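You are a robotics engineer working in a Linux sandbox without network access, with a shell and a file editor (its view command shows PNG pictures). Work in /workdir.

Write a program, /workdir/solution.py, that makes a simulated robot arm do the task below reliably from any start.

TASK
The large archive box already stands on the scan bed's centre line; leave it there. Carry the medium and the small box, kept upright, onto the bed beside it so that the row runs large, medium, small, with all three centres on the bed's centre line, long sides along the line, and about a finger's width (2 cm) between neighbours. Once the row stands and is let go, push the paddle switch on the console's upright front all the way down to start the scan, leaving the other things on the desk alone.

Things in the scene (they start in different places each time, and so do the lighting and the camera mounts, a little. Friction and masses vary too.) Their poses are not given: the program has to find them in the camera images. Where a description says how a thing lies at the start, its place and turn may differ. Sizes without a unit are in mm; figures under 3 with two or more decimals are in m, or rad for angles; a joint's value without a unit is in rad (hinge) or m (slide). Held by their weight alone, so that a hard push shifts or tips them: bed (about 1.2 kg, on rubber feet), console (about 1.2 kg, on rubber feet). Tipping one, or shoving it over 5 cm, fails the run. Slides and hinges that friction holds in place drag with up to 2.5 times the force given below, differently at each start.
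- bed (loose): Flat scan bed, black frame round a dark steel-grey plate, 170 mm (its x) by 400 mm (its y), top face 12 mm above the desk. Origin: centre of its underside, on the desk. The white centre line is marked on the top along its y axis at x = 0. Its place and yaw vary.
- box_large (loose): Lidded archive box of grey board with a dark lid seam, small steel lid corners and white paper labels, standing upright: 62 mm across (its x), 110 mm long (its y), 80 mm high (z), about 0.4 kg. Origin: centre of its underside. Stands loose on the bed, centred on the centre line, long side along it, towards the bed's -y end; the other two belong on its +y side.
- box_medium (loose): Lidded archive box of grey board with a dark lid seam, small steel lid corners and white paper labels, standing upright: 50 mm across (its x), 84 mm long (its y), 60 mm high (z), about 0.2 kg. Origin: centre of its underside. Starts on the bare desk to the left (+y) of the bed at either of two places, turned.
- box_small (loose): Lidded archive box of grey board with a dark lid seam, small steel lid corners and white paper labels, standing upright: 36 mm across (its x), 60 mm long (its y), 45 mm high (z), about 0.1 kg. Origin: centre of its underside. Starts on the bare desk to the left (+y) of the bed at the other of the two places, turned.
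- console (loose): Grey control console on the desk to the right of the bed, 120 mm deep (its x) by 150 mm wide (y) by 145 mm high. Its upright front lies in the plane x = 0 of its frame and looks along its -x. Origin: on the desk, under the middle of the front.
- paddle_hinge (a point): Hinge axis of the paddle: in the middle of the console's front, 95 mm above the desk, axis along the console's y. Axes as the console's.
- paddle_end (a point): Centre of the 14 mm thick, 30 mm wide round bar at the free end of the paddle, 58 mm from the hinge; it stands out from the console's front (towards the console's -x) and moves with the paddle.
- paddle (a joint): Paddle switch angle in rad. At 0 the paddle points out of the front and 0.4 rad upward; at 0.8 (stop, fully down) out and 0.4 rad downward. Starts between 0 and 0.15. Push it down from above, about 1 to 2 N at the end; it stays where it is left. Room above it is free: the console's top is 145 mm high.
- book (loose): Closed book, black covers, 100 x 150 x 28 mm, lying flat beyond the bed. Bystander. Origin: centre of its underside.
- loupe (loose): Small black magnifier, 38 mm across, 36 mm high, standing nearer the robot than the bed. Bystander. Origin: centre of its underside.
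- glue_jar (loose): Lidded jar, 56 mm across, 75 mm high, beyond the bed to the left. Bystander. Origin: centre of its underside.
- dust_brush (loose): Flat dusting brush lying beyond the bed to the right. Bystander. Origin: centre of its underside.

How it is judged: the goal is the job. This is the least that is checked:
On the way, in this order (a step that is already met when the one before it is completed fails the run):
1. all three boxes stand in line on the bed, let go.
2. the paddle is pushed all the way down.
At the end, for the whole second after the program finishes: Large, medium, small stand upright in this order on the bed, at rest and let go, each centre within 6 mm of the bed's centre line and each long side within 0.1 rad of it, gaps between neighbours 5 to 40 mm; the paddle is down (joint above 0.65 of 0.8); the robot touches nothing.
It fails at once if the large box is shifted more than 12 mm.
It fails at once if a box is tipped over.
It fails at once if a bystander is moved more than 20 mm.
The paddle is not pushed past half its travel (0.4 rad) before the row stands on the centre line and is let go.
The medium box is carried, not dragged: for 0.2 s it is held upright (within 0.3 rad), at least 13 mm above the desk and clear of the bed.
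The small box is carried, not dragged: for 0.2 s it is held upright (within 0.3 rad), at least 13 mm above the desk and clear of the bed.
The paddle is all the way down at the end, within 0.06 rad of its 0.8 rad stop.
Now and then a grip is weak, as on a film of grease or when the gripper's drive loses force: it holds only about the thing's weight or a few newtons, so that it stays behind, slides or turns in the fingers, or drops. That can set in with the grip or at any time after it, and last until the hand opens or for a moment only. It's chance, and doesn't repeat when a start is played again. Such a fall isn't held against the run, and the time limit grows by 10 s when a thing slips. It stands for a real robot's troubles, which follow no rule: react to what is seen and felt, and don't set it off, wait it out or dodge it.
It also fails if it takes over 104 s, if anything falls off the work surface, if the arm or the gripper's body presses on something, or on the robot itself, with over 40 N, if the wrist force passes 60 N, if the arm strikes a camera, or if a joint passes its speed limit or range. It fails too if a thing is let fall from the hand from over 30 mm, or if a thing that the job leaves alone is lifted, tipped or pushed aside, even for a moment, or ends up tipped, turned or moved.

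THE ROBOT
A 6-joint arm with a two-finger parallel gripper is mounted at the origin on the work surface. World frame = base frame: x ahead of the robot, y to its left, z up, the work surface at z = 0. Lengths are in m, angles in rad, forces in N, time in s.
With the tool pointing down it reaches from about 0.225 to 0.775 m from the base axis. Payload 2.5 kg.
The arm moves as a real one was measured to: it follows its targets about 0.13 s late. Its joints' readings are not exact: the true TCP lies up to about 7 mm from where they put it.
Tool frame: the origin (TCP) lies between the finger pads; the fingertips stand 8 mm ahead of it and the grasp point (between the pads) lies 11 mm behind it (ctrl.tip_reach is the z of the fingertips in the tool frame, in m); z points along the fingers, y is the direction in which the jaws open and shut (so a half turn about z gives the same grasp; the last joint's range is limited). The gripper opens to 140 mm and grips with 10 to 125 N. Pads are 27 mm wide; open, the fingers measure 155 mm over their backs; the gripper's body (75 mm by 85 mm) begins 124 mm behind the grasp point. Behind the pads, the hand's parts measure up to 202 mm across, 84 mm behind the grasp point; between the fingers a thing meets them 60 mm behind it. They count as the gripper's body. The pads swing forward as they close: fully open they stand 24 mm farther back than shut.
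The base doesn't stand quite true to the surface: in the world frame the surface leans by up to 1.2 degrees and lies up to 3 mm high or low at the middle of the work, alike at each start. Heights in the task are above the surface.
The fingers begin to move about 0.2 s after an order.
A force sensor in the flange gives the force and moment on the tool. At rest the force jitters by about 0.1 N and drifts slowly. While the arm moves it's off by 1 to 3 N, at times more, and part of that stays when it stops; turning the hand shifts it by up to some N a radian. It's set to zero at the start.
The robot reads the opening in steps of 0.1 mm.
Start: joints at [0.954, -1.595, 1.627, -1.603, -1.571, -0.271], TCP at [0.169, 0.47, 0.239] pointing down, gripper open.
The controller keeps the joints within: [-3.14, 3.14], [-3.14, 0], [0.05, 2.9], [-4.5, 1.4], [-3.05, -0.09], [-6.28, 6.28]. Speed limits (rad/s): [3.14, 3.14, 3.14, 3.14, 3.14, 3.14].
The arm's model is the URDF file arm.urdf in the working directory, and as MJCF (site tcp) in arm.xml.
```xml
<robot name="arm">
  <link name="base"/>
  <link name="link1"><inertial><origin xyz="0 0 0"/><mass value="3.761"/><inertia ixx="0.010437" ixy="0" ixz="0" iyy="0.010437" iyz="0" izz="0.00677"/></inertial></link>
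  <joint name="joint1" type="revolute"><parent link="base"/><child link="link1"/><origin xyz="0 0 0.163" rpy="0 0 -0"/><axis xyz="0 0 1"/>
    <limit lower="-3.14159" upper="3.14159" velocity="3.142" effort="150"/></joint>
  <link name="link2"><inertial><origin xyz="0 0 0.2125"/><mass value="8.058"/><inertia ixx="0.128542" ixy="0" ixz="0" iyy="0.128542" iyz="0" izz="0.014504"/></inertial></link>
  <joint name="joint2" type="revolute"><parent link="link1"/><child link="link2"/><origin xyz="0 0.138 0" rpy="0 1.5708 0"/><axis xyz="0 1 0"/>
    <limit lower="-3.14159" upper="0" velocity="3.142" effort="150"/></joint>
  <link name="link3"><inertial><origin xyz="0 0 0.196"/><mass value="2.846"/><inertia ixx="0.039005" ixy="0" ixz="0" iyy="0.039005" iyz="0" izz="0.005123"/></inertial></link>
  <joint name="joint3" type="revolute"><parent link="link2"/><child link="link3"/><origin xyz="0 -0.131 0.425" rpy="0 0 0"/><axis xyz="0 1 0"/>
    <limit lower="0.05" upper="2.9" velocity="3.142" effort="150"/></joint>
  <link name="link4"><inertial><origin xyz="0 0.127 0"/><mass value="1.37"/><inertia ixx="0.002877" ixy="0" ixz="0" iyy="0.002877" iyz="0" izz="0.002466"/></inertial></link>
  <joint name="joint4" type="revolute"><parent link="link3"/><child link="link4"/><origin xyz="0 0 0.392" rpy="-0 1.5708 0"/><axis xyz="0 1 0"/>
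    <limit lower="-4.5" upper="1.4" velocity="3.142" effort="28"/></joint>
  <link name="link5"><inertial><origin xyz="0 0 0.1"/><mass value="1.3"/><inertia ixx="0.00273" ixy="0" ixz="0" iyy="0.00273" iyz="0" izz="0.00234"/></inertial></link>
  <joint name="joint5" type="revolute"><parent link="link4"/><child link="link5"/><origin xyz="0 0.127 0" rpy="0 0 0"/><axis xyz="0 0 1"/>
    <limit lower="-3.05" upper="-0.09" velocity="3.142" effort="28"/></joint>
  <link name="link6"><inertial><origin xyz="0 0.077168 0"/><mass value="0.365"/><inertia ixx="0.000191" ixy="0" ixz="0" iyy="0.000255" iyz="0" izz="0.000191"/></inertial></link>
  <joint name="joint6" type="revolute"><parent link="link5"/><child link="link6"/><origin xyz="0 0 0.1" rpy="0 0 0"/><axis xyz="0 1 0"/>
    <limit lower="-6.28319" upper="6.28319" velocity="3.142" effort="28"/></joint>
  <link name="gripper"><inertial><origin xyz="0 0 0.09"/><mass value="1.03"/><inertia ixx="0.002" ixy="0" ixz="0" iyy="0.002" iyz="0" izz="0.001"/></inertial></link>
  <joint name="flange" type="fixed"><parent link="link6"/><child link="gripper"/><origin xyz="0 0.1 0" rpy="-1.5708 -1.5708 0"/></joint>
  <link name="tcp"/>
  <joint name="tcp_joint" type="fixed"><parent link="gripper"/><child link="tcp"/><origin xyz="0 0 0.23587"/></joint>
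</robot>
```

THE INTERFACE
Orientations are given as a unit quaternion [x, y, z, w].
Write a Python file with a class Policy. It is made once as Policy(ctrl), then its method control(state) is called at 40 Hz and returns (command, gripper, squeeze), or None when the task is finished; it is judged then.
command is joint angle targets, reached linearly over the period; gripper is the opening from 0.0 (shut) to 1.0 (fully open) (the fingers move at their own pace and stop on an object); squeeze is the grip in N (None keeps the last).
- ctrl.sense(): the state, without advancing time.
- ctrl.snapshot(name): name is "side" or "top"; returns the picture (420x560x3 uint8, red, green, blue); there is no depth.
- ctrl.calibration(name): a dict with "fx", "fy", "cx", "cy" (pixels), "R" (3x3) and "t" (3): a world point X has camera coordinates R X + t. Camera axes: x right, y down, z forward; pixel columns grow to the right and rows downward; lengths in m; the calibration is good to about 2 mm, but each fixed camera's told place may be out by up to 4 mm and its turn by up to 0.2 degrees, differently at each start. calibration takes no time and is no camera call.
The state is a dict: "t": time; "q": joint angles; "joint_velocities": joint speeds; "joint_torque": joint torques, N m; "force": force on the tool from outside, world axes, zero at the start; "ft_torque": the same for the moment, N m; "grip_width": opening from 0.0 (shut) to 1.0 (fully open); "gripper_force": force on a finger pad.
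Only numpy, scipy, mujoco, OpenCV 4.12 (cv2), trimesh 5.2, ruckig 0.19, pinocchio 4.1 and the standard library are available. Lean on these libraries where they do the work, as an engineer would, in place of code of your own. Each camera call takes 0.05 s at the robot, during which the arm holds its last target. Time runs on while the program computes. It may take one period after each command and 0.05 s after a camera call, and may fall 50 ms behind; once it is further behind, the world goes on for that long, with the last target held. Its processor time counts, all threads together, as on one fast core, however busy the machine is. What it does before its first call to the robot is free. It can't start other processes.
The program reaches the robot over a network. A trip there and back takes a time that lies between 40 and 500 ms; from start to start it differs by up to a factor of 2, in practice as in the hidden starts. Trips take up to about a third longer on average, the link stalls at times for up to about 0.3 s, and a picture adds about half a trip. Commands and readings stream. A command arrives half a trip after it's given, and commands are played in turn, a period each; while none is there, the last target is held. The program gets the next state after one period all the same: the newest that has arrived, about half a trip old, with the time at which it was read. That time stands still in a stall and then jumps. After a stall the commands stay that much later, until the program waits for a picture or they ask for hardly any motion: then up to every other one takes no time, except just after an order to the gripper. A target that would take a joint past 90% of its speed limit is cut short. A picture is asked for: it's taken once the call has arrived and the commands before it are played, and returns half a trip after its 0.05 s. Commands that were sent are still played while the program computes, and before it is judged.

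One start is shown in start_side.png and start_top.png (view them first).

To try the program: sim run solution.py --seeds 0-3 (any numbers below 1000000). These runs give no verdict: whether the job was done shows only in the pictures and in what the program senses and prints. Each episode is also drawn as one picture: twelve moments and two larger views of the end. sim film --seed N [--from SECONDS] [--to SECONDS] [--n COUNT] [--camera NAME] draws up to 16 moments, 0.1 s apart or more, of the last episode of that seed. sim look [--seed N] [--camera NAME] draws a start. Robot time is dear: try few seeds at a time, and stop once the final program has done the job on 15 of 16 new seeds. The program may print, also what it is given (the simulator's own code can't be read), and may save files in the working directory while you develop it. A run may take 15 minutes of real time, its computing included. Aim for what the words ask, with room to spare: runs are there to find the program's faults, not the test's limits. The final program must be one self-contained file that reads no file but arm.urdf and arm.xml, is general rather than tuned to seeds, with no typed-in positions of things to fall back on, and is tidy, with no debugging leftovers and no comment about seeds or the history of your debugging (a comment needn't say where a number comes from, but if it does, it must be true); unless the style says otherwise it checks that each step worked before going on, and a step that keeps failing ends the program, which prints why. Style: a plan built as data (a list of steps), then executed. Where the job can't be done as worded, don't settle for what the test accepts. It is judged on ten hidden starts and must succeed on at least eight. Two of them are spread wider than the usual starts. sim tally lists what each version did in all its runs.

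View /workdir/start_side.png

View /workdir/start_top.png

```bash
cd /workdir; ls -la; cat arm.xml; sim --help; nproc; python --version
```

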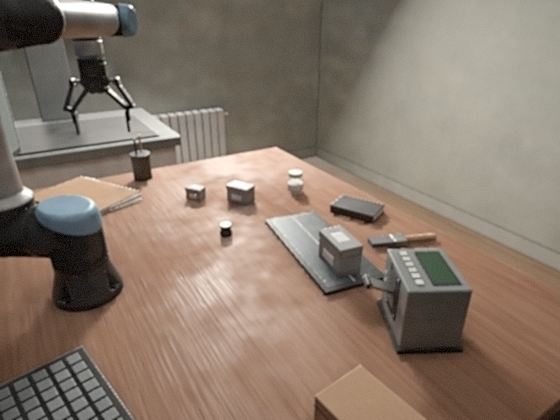

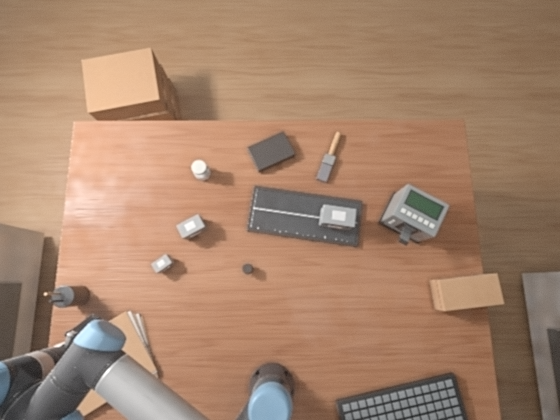

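```text
total 636
drwxr-xr-x  3 agent agent   4096 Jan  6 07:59 .
drwxr-xr-x 23 root  root    4096 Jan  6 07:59 ..
-rw-r--r--  1 agent agent   2854 Jan  1  1970 arm.urdf
-rw-r--r--  1 agent agent   1910 Jan  1  1970 arm.xml
drwxr-xr-x  2 agent agent   4096 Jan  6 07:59 pics
-rw-r--r--  1 agent agent 330491 Jan  1  1970 start_side.png
-rw-r--r--  1 agent agent 295861 Jan  1  1970 start_top.png
<mujoco model="arm">
  <compiler angle="radian" eulerseq="XYZ"/>
  <worldbody>
    <body name="link1" pos="0 0 0.163" euler="0 0 -0">
      <joint name="joint1" axis="0 0 1" range="-3.14159 3.14159" armature="2.92"/>
      <inertial pos="0 0 0" mass="3.761" fullinertia="0.010437 0.010437 0.00677 0 0 0"/>
      <body name="link2" pos="0 0.138 0" euler="0 1.5708 0">
        <joint name="joint2" axis="0 1 0" range="-3.14159 0" armature="2.93"/>
        <inertial pos="0 0 0.2125" mass="8.058" fullinertia="0.128542 0.128542 0.014504 0 0 0"/>
        <body name="link3" pos="0 -0.131 0.425" euler="0 0 0">
          <joint name="joint3" axis="0 1 0" range="0.05 2.9" armature="2.59"/>
          <inertial pos="0 0 0.196" mass="2.846" fullinertia="0.039005 0.039005 0.005123 0 0 0"/>
          <body name="link4" pos="0 0 0.392" euler="-0 1.5708 0">
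            <joint name="joint4" axis="0 1 0" range="-4.5 1.4" armature="0.304"/>
            <inertial pos="0 0.127 0" mass="1.37" fullinertia="0.002877 0.002877 0.002466 0 0 0"/>
            <body name="link5" pos="0 0.127 0" euler="0 0 0">
              <joint name="joint5" axis="0 0 1" range="-3.05 -0.09" armature="0.299"/>
              <inertial pos="0 0 0.1" mass="1.3" fullinertia="0.00273 0.00273 0.00234 0 0 0"/>
              <body name="link6" pos="0 0 0.1" euler="0 0 0">
                <joint name="joint6" axis="0 1 0" range="-6.28319 6.28319" armature="0.292"/>
                <inertial pos="0 0.077168 0" mass="0.365" fullinertia="0.000191 0.000255 0.000191 0 0 0"/>
                <body name="gripper" pos="0 0.1 0" euler="-1.5708 -1.5708 0">
                  <inertial pos="0 0 0.090" mass="1.03" diaginertia="0.002 0.002 0.001"/>
                  <site name="tcp" pos="0 0 0.23587"/>
                </body>
              </body>
            </body>
          </body>
        </body>
      </body>
    </body>
  </worldbody>
</mujoco>usage: sim [-h] {run,look,film,tally} ...

positional arguments:
  {run,look,film,tally}

options:
  -h, --help            show this help message and exit
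4
Python 3.13.15
```

```bash
cd /workdir; for c in run look film tally; do sim $c --help; done; ls pics; python -c "import matplotlib; print(matplotlib.__version__)"; pip list 2>/dev/null
```

```text
usage: sim run [-h] [--seeds SEEDS] [--film] program

positional arguments:
  program

options:
  -h, --help     show this help message and exit
  --seeds SEEDS
  --film
usage: sim look [-h] [--seed SEED] [--camera CAMERA]

options:
  -h, --help       show this help message and exit
  --seed SEED
  --camera CAMERA
usage: sim film [-h] [--seed SEED] [--from START] [--to STOP] [--n N]
                [--camera CAMERA]

options:
  -h, --help       show this help message and exit
  --seed SEED
  --from START
  --to STOP
  --n N
  --camera CAMERA
usage: sim tally [-h] [program]

positional arguments:
  program

options:
  -h, --help  show this help message and exit
Traceback (most recent call last):
  File "<string>", line 1, in <module>
    import matplotlib; print(matplotlib.__version__)
    ^^^^^^^^^^^^^^^^^
ModuleNotFoundError: No module named 'matplotlib'
```

```bash
cd /workdir; mkdir -p dev data; cat > dev/capture.py <<'E'
import numpy as np, pickle, time, os, glob
class Policy:
    def __init__(s, ctrl):
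        s.c=ctrl; s.n=0
        d={'cal':{n:ctrl.calibration(n) for n in('top','side')},'img':{'top':[],'side':[]}}
        st=ctrl.sense(); print(st, ctrl.tip_reach, [a for a in dir(ctrl) if not a.startswith('_')])
        for k in range(2):
            for n in('top','side'):
                d['img'][n].append(ctrl.snapshot(n)); print(n, ctrl.sense()['t'])
        print(d['cal'])
        i=len(glob.glob('data/cap*.pkl'))
        pickle.dump(d,open('data/cap_%d.pkl'%int(d['cal']['top']['t'][0]*1e6%1e6),'wb'))
    def control(s,state):
        return None
E
time sim run dev/capture.py --seeds 0-1; ls data pics; sim look --seed 2; sim tally
```

```text
seed 0: ran (2.64 s)
  peaks (forces smoothed over 0.04 s; joint_speed as a share of its limit): {'wrist_N': 0.04, 'joint_speed': 0.0}
  printed:
    {'t': 0.0, 'q': array([ 0.953688, -1.5945  ,  1.627212, -1.6035  , -1.5708  , -0.27132 ]), 'joint_velocities': array([ 8.20918423e-04, -2.86691895e-04, -1.43948781e-03, -3.60301107e-04,
           -1.20426406e-03, -5.66679168e-05]), 'joint_torque': array([ -0.25438078, -22.88246625, -23.65219167,  -2.673763  ,
            -0.04504847,   0.02484091]), 'force': array([0., 0., 0.]), 'ft_torque': array([-3.97707729e-05, -5.59587480e-04,  3.38500286e-04]), 'gripper_force': 0.0, 'grip_width': 1.0003499999999999} 0.008 ['IKError', 'calibration', 'sense', 'snapshot', 'tip_reach']
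    top 0.2333
    side 0.5583
    top 0.9167
    side 1.2333
    {'top': {'fx': 348.5842970820384, 'fy': 348.5842970820384, 'cx': 279.0490220482565, 'cy': 213.3078145850038, 'R': array([[-0.02486315, -0.99955186, -0.01667018],
           [-0.98130663,  0.02758579, -0.19046344],
           [ 0.19083795,  0.01162303, -0.98155274]]), 't': array([-0.01692911,  0.56779932,  1.12572321])}, 'side': {'fx': 418.7546072272338, 'fy': 418.7546072272338, 'cx': 291.2243573472552, 'cy': 209.82028533883943, 'R': array([[ 0.83656089, -0.5478253 , -0.00730171],
           [-0.22021697, -0.32402095, -0.92006245],
           [ 0.50166758,  0.77129622, -0.39170368]]), 't': array([-0.4889626 ,  0.19809189,  0.96924958])}}
seed 1: ran (2.4 s)
  peaks (forces smoothed over 0.04 s; joint_speed as a share of its limit): {'wrist_N': 0.03, 'joint_speed': 0.0}
  printed:
    {'t': 0.0, 'q': array([ 0.9537  , -1.5945  ,  1.6272  , -1.6035  , -1.5708  , -0.271296]), 'joint_velocities': array([ 1.44920852e-05,  2.81782431e-04, -1.26749097e-03,  7.65092733e-05,
            1.03976872e-03,  9.60856928e-04]), 'joint_torque': array([ -0.24090246, -22.96396957, -23.62142946,  -2.66453266,
             0.02363404,   0.05785911]), 'force': array([0., 0., 0.]), 'ft_torque': array([0.00648594, 0.00432371, 0.00244397]), 'gripper_force': 0.0, 'grip_width': 1.0003499999999999} 0.008 ['IKError', 'calibration', 'sense', 'snapshot', 'tip_reach']
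    top 0.2
    side 0.475
    top 0.7583
    side 1.0333
    {'top': {'fx': 348.5842970820384, 'fy': 348.5842970820384, 'cx': 279.0490220482565, 'cy': 213.3078145850038, 'R': array([[-0.04101323, -0.99890353, -0.02257557],
           [-0.97922611,  0.0446754 , -0.1977886 ],
           [ 0.1985803 ,  0.01399463, -0.9799847 ]]), 't': array([0.00516492, 0.56639611, 1.14658113])}, 'side': {'fx': 418.7546072272338, 'fy': 418.7546072272338, 'cx': 291.2243573472552, 'cy': 209.82028533883943, 'R': array([[ 0.82865726, -0.55820227, -0.04168192],
           [-0.25724964, -0.31363753, -0.91403179],
           [ 0.49714161,  0.76814174, -0.40349535]]), 't': array([-0.47103278,  0.22092577,  0.96765152])}}
2 run
data:
cap_5164.pkl
cap_983070.pkl

pics:
picture: /workdir/pics/look_1.png
version 1, dev/capture.py: 2 runs, on seeds 0-1; peak wrist force 0 N, highest fall 0 mm, largest shift of a thing to be left alone 0 mm
The program as it stands hasn't run.

real	0m8.596s
user	0m0.060s
sys	0m0.017s
```

```bash
cd /workdir; cat > dev/v.py <<'E'
import pickle,cv2,numpy as np,glob
for f in sorted(glob.glob('data/cap*.pkl')):
    d=pickle.load(open(f,'rb'))
    a,b=d['img']['top']; print(f,np.std(a.astype(float)-b), np.std(d['img']['side'][0].astype(float)-d['img']['side'][1]))
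d=pickle.load(open('data/cap_983070.pkl','rb'))
cv2.imwrite('pics/a.png',cv2.resize(d['img']['top'][0][120:300,130:470,::-1],None,fx=5,fy=5,interpolation=cv2.INTER_CUBIC))
cv2.imwrite('pics/b.png',cv2.resize(d['img']['side'][0][160:370,160:490,::-1],None,fx=5,fy=5,interpolation=cv2.INTER_CUBIC))
E
python dev/v.py
```

View /workdir/pics/a.png

View /workdir/pics/b.png

View /workdir/pics/look_1.png

```text
data/cap_5164.pkl 2.3749173440999716 3.5134566356654964
data/cap_983070.pkl 2.4009204141851384 3.657640036121492
```

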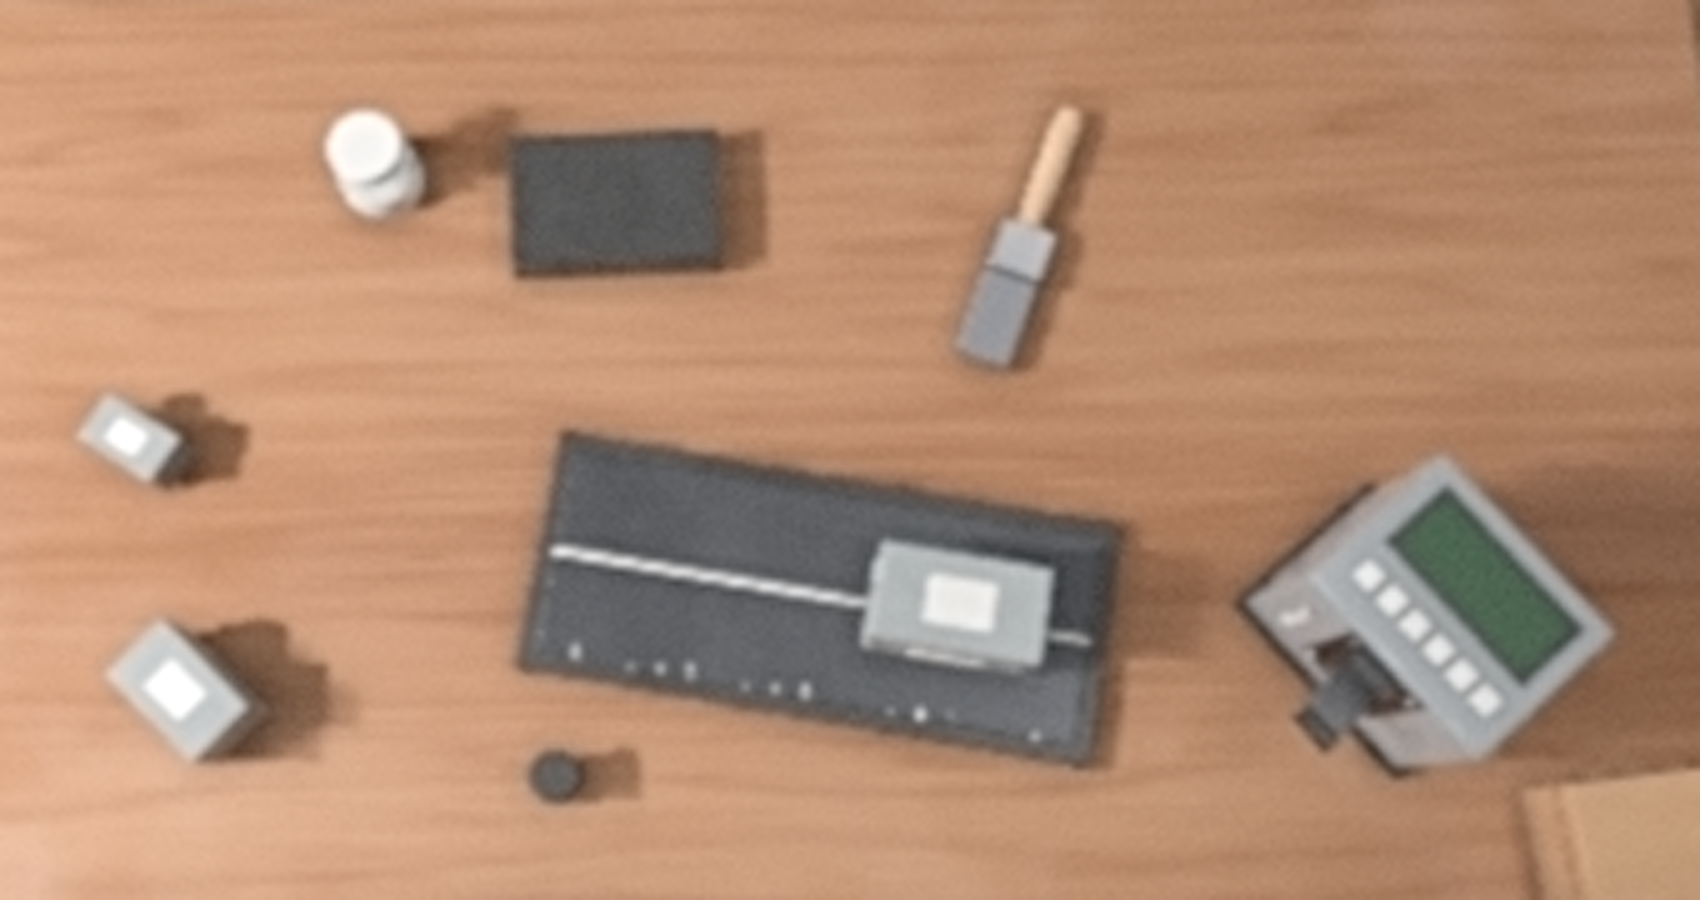

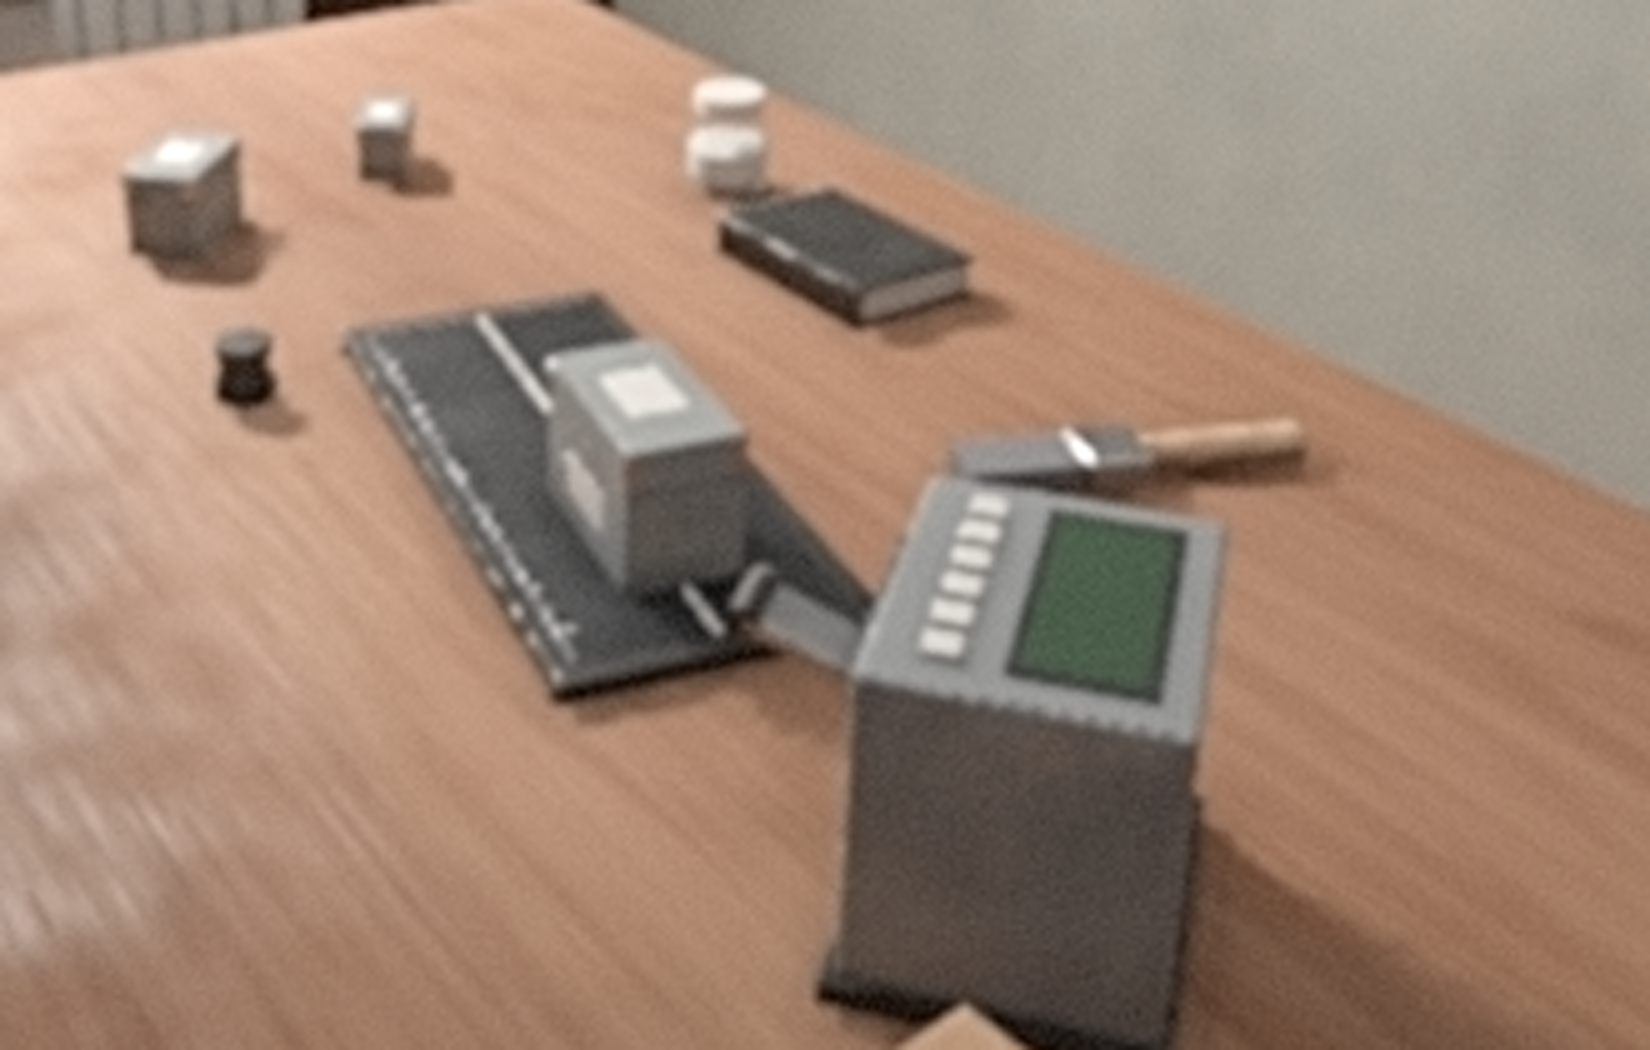

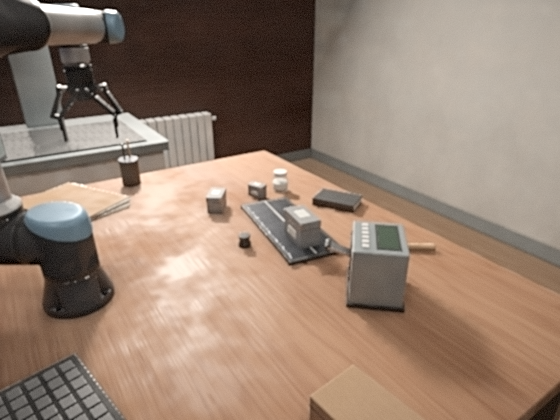

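```bash
cd /workdir; rm data/*; cat > dev/capture.py <<'E'
import numpy as np, pickle, glob
class Policy:
    def __init__(s, ctrl):
        d={'cal':{n:ctrl.calibration(n) for n in('top','side')},'img':{'top':[],'side':[]}}
        for n in('top','side'):
            d['img'][n].append(ctrl.snapshot(n))
        k=int(d['cal']['top']['t'][0]*1e6%1e6); print(k, ctrl.sense()['t'])
        pickle.dump(d,open('data/cap_%d.pkl'%k,'wb'))
    def control(s,state):
        return None
E
sim run dev/capture.py --seeds 0-19 | grep -v -e peaks -e printed | paste - - | tee dev/caps.txt
python - <<'E'
import re,os,pickle,cv2,numpy as np
for l in open('dev/caps.txt'):
    m=re.match(r'seed (\d+).*\s(\d+) [\d.]+\s*$',l)
    if m: os.rename(f'data/cap_{m[2]}.pkl',f'data/s{m[1]}.pkl')
D=[pickle.load(open(f'data/s{i}.pkl','rb')) for i in range(20)]
for n,sl in(('top',np.s_[80:340,90:510]),('side',np.s_[120:380,120:540])):
    cv2.imwrite(f'pics/m_{n}.png',np.vstack([np.hstack([D[r*4+c]['img'][n][0][sl][...,::-1] for c in range(4)]) for r in range(5)]))
E
```

View /workdir/pics/m_top.png

View /workdir/pics/m_side.png

```text
seed 0: ran (1.96 s)	    983070 0.5583
seed 1: ran (1.86 s)	    5164 0.475
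seed 2: ran (1.93 s)	    31699 0.55
seed 3: ran (1.92 s)	    984608 0.525
seed 4: ran (2.31 s)	    935932 0.8833
seed 5: ran (2.28 s)	    979326 0.8583
seed 6: ran (2.0 s)	    960898 0.6083
seed 7: ran (2.28 s)	    931530 0.85
seed 8: ran (2.07 s)	    947828 0.675
seed 9: ran (1.9 s)	    1966 0.525
seed 10: ran (2.19 s)	    950789 0.75
seed 11: ran (2.03 s)	    956034 0.6417
seed 12: ran (2.04 s)	    967210 0.625
seed 13: ran (2.2 s)	    986592 0.7167
seed 14: ran (2.23 s)	    959468 0.8
seed 15: ran (2.15 s)	    985968 0.725
seed 16: ran (2.21 s)	    929597 0.7667
seed 17: ran (2.11 s)	    988293 0.7
seed 18: ran (2.18 s)	    979582 0.75
seed 19: ran (2.28 s)	    967745 0.8417
20 run
```

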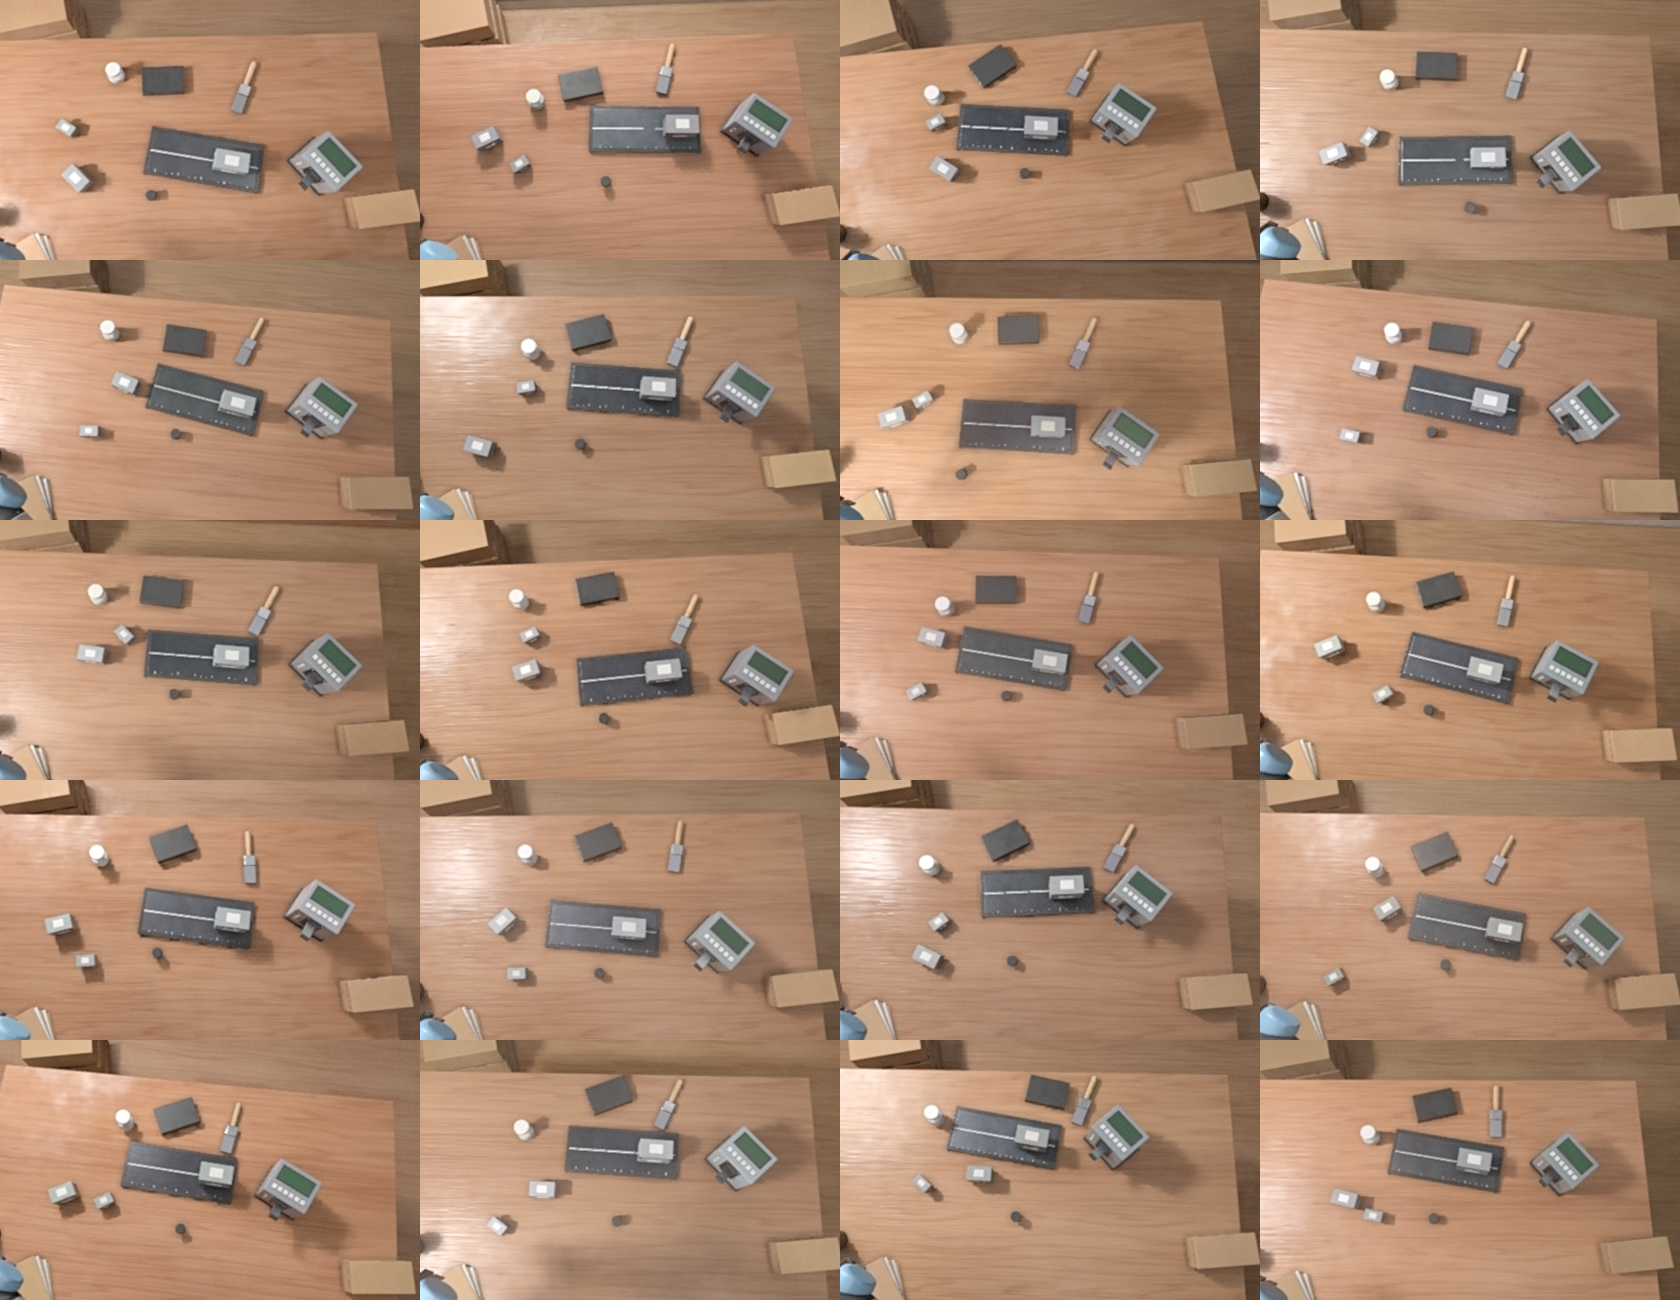

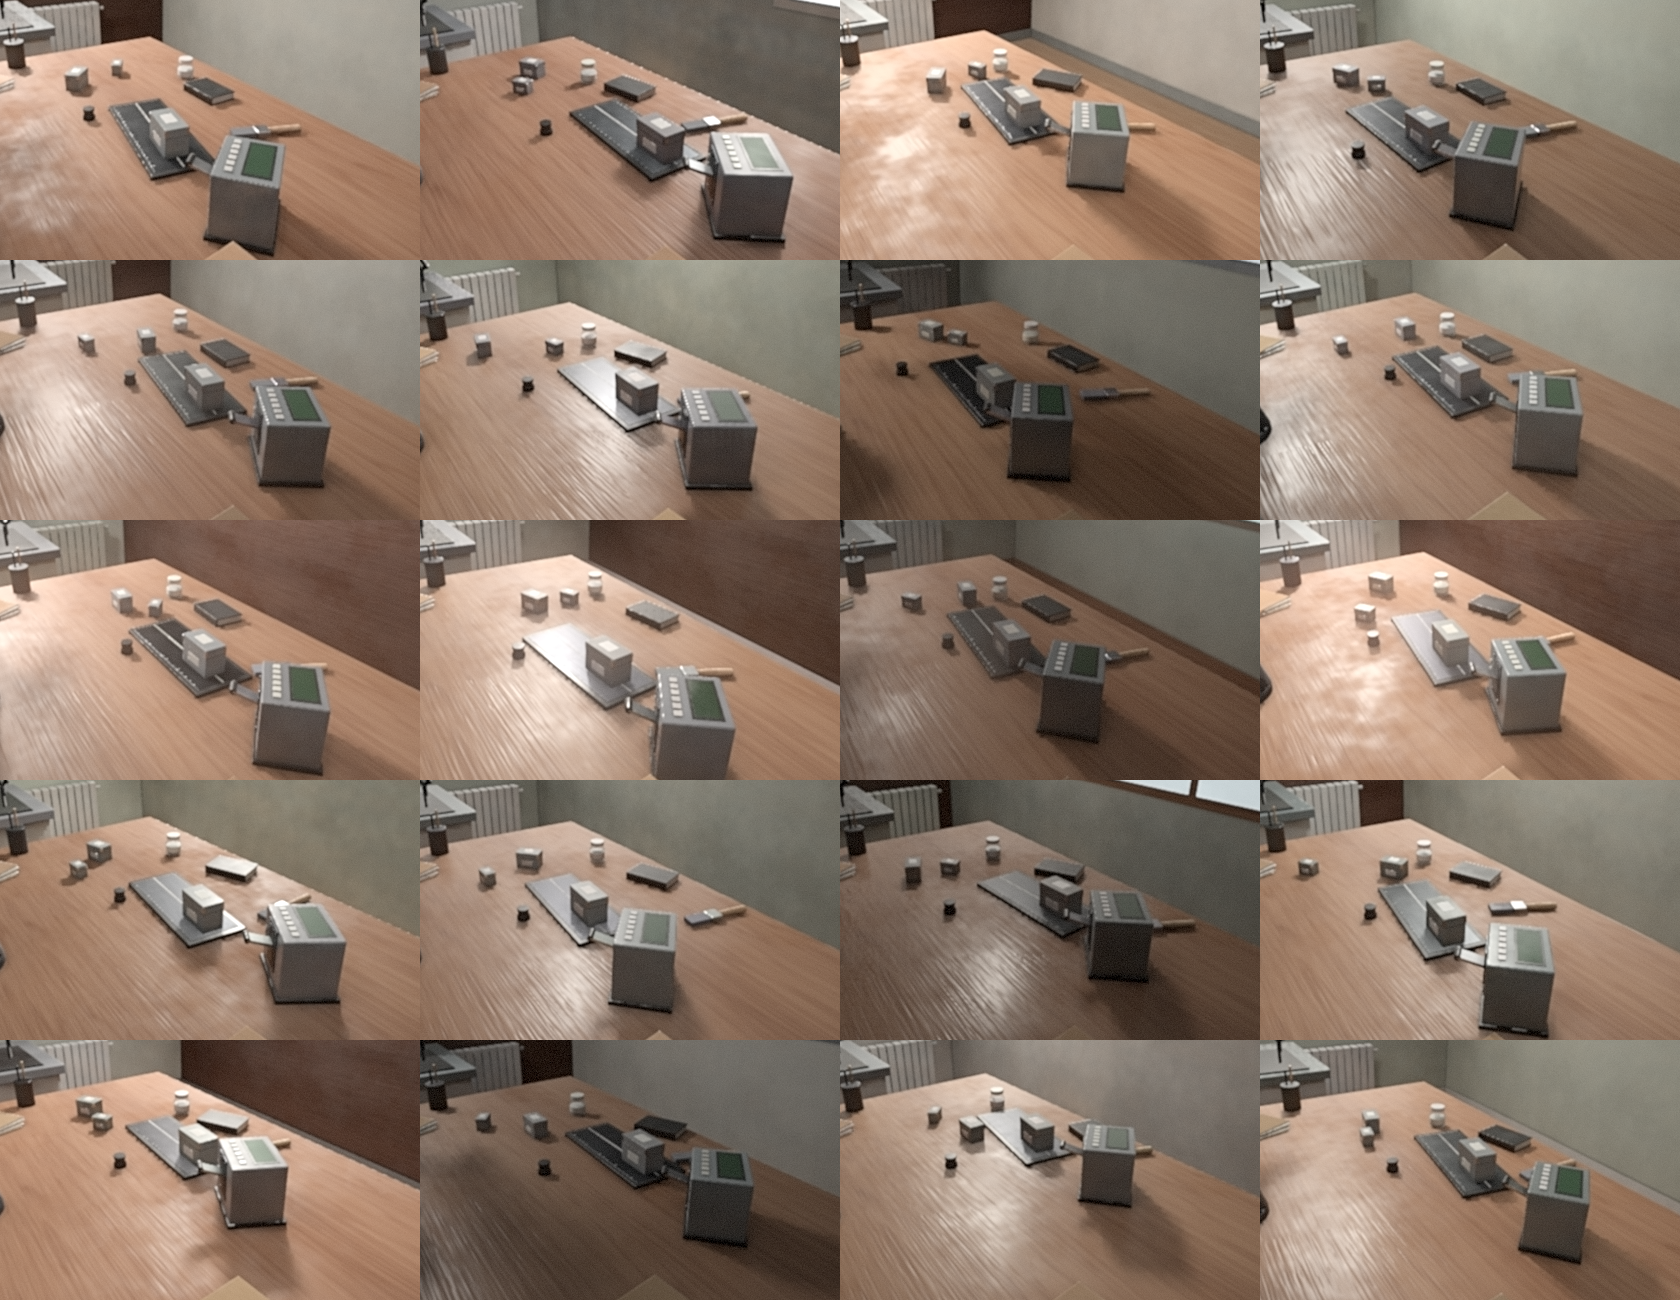

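```bash
cd /workdir; python - <<'E'
import pickle,cv2,numpy as np
D=[pickle.load(open(f'data/s{i}.pkl','rb')) for i in range(20)]
for n in('top','side'):
    P=np.array([-d['cal'][n]['R'].T@d['cal'][n]['t'] for d in D]); print(n,P.mean(0),P.std(0))
def z(i,n,y,x,h=75,w=210,f=8): return cv2.resize(D[i]['img'][n][0][y:y+h,x:x+w,::-1],None,fx=f,fy=f,interpolation=cv2.INTER_NEAREST)
cv2.imwrite('pics/a.png',np.vstack([z(3,'top',200,150),z(14,'top',190,160,85)]))
cv2.imwrite('pics/b.png',np.vstack([np.hstack([z(i,'top',y,x,90,90,6) for i,y,x in((0,195,370),(13,200,345),(1,165,380))]),np.hstack([z(i,'side',y,x,135,135,4) for i,y,x in((0,240,280),(13,235,260),(1,230,360))])]))
E
```

View /workdir/pics/a.png

View /workdir/pics/b.png

```text
top [ 0.34522122 -0.03854897  1.23384266] [0.01319221 0.01039217 0.00827499]
side [-0.0350792  -0.94651305  0.58024715] [0.01213454 0.01012727 0.01276078]
```

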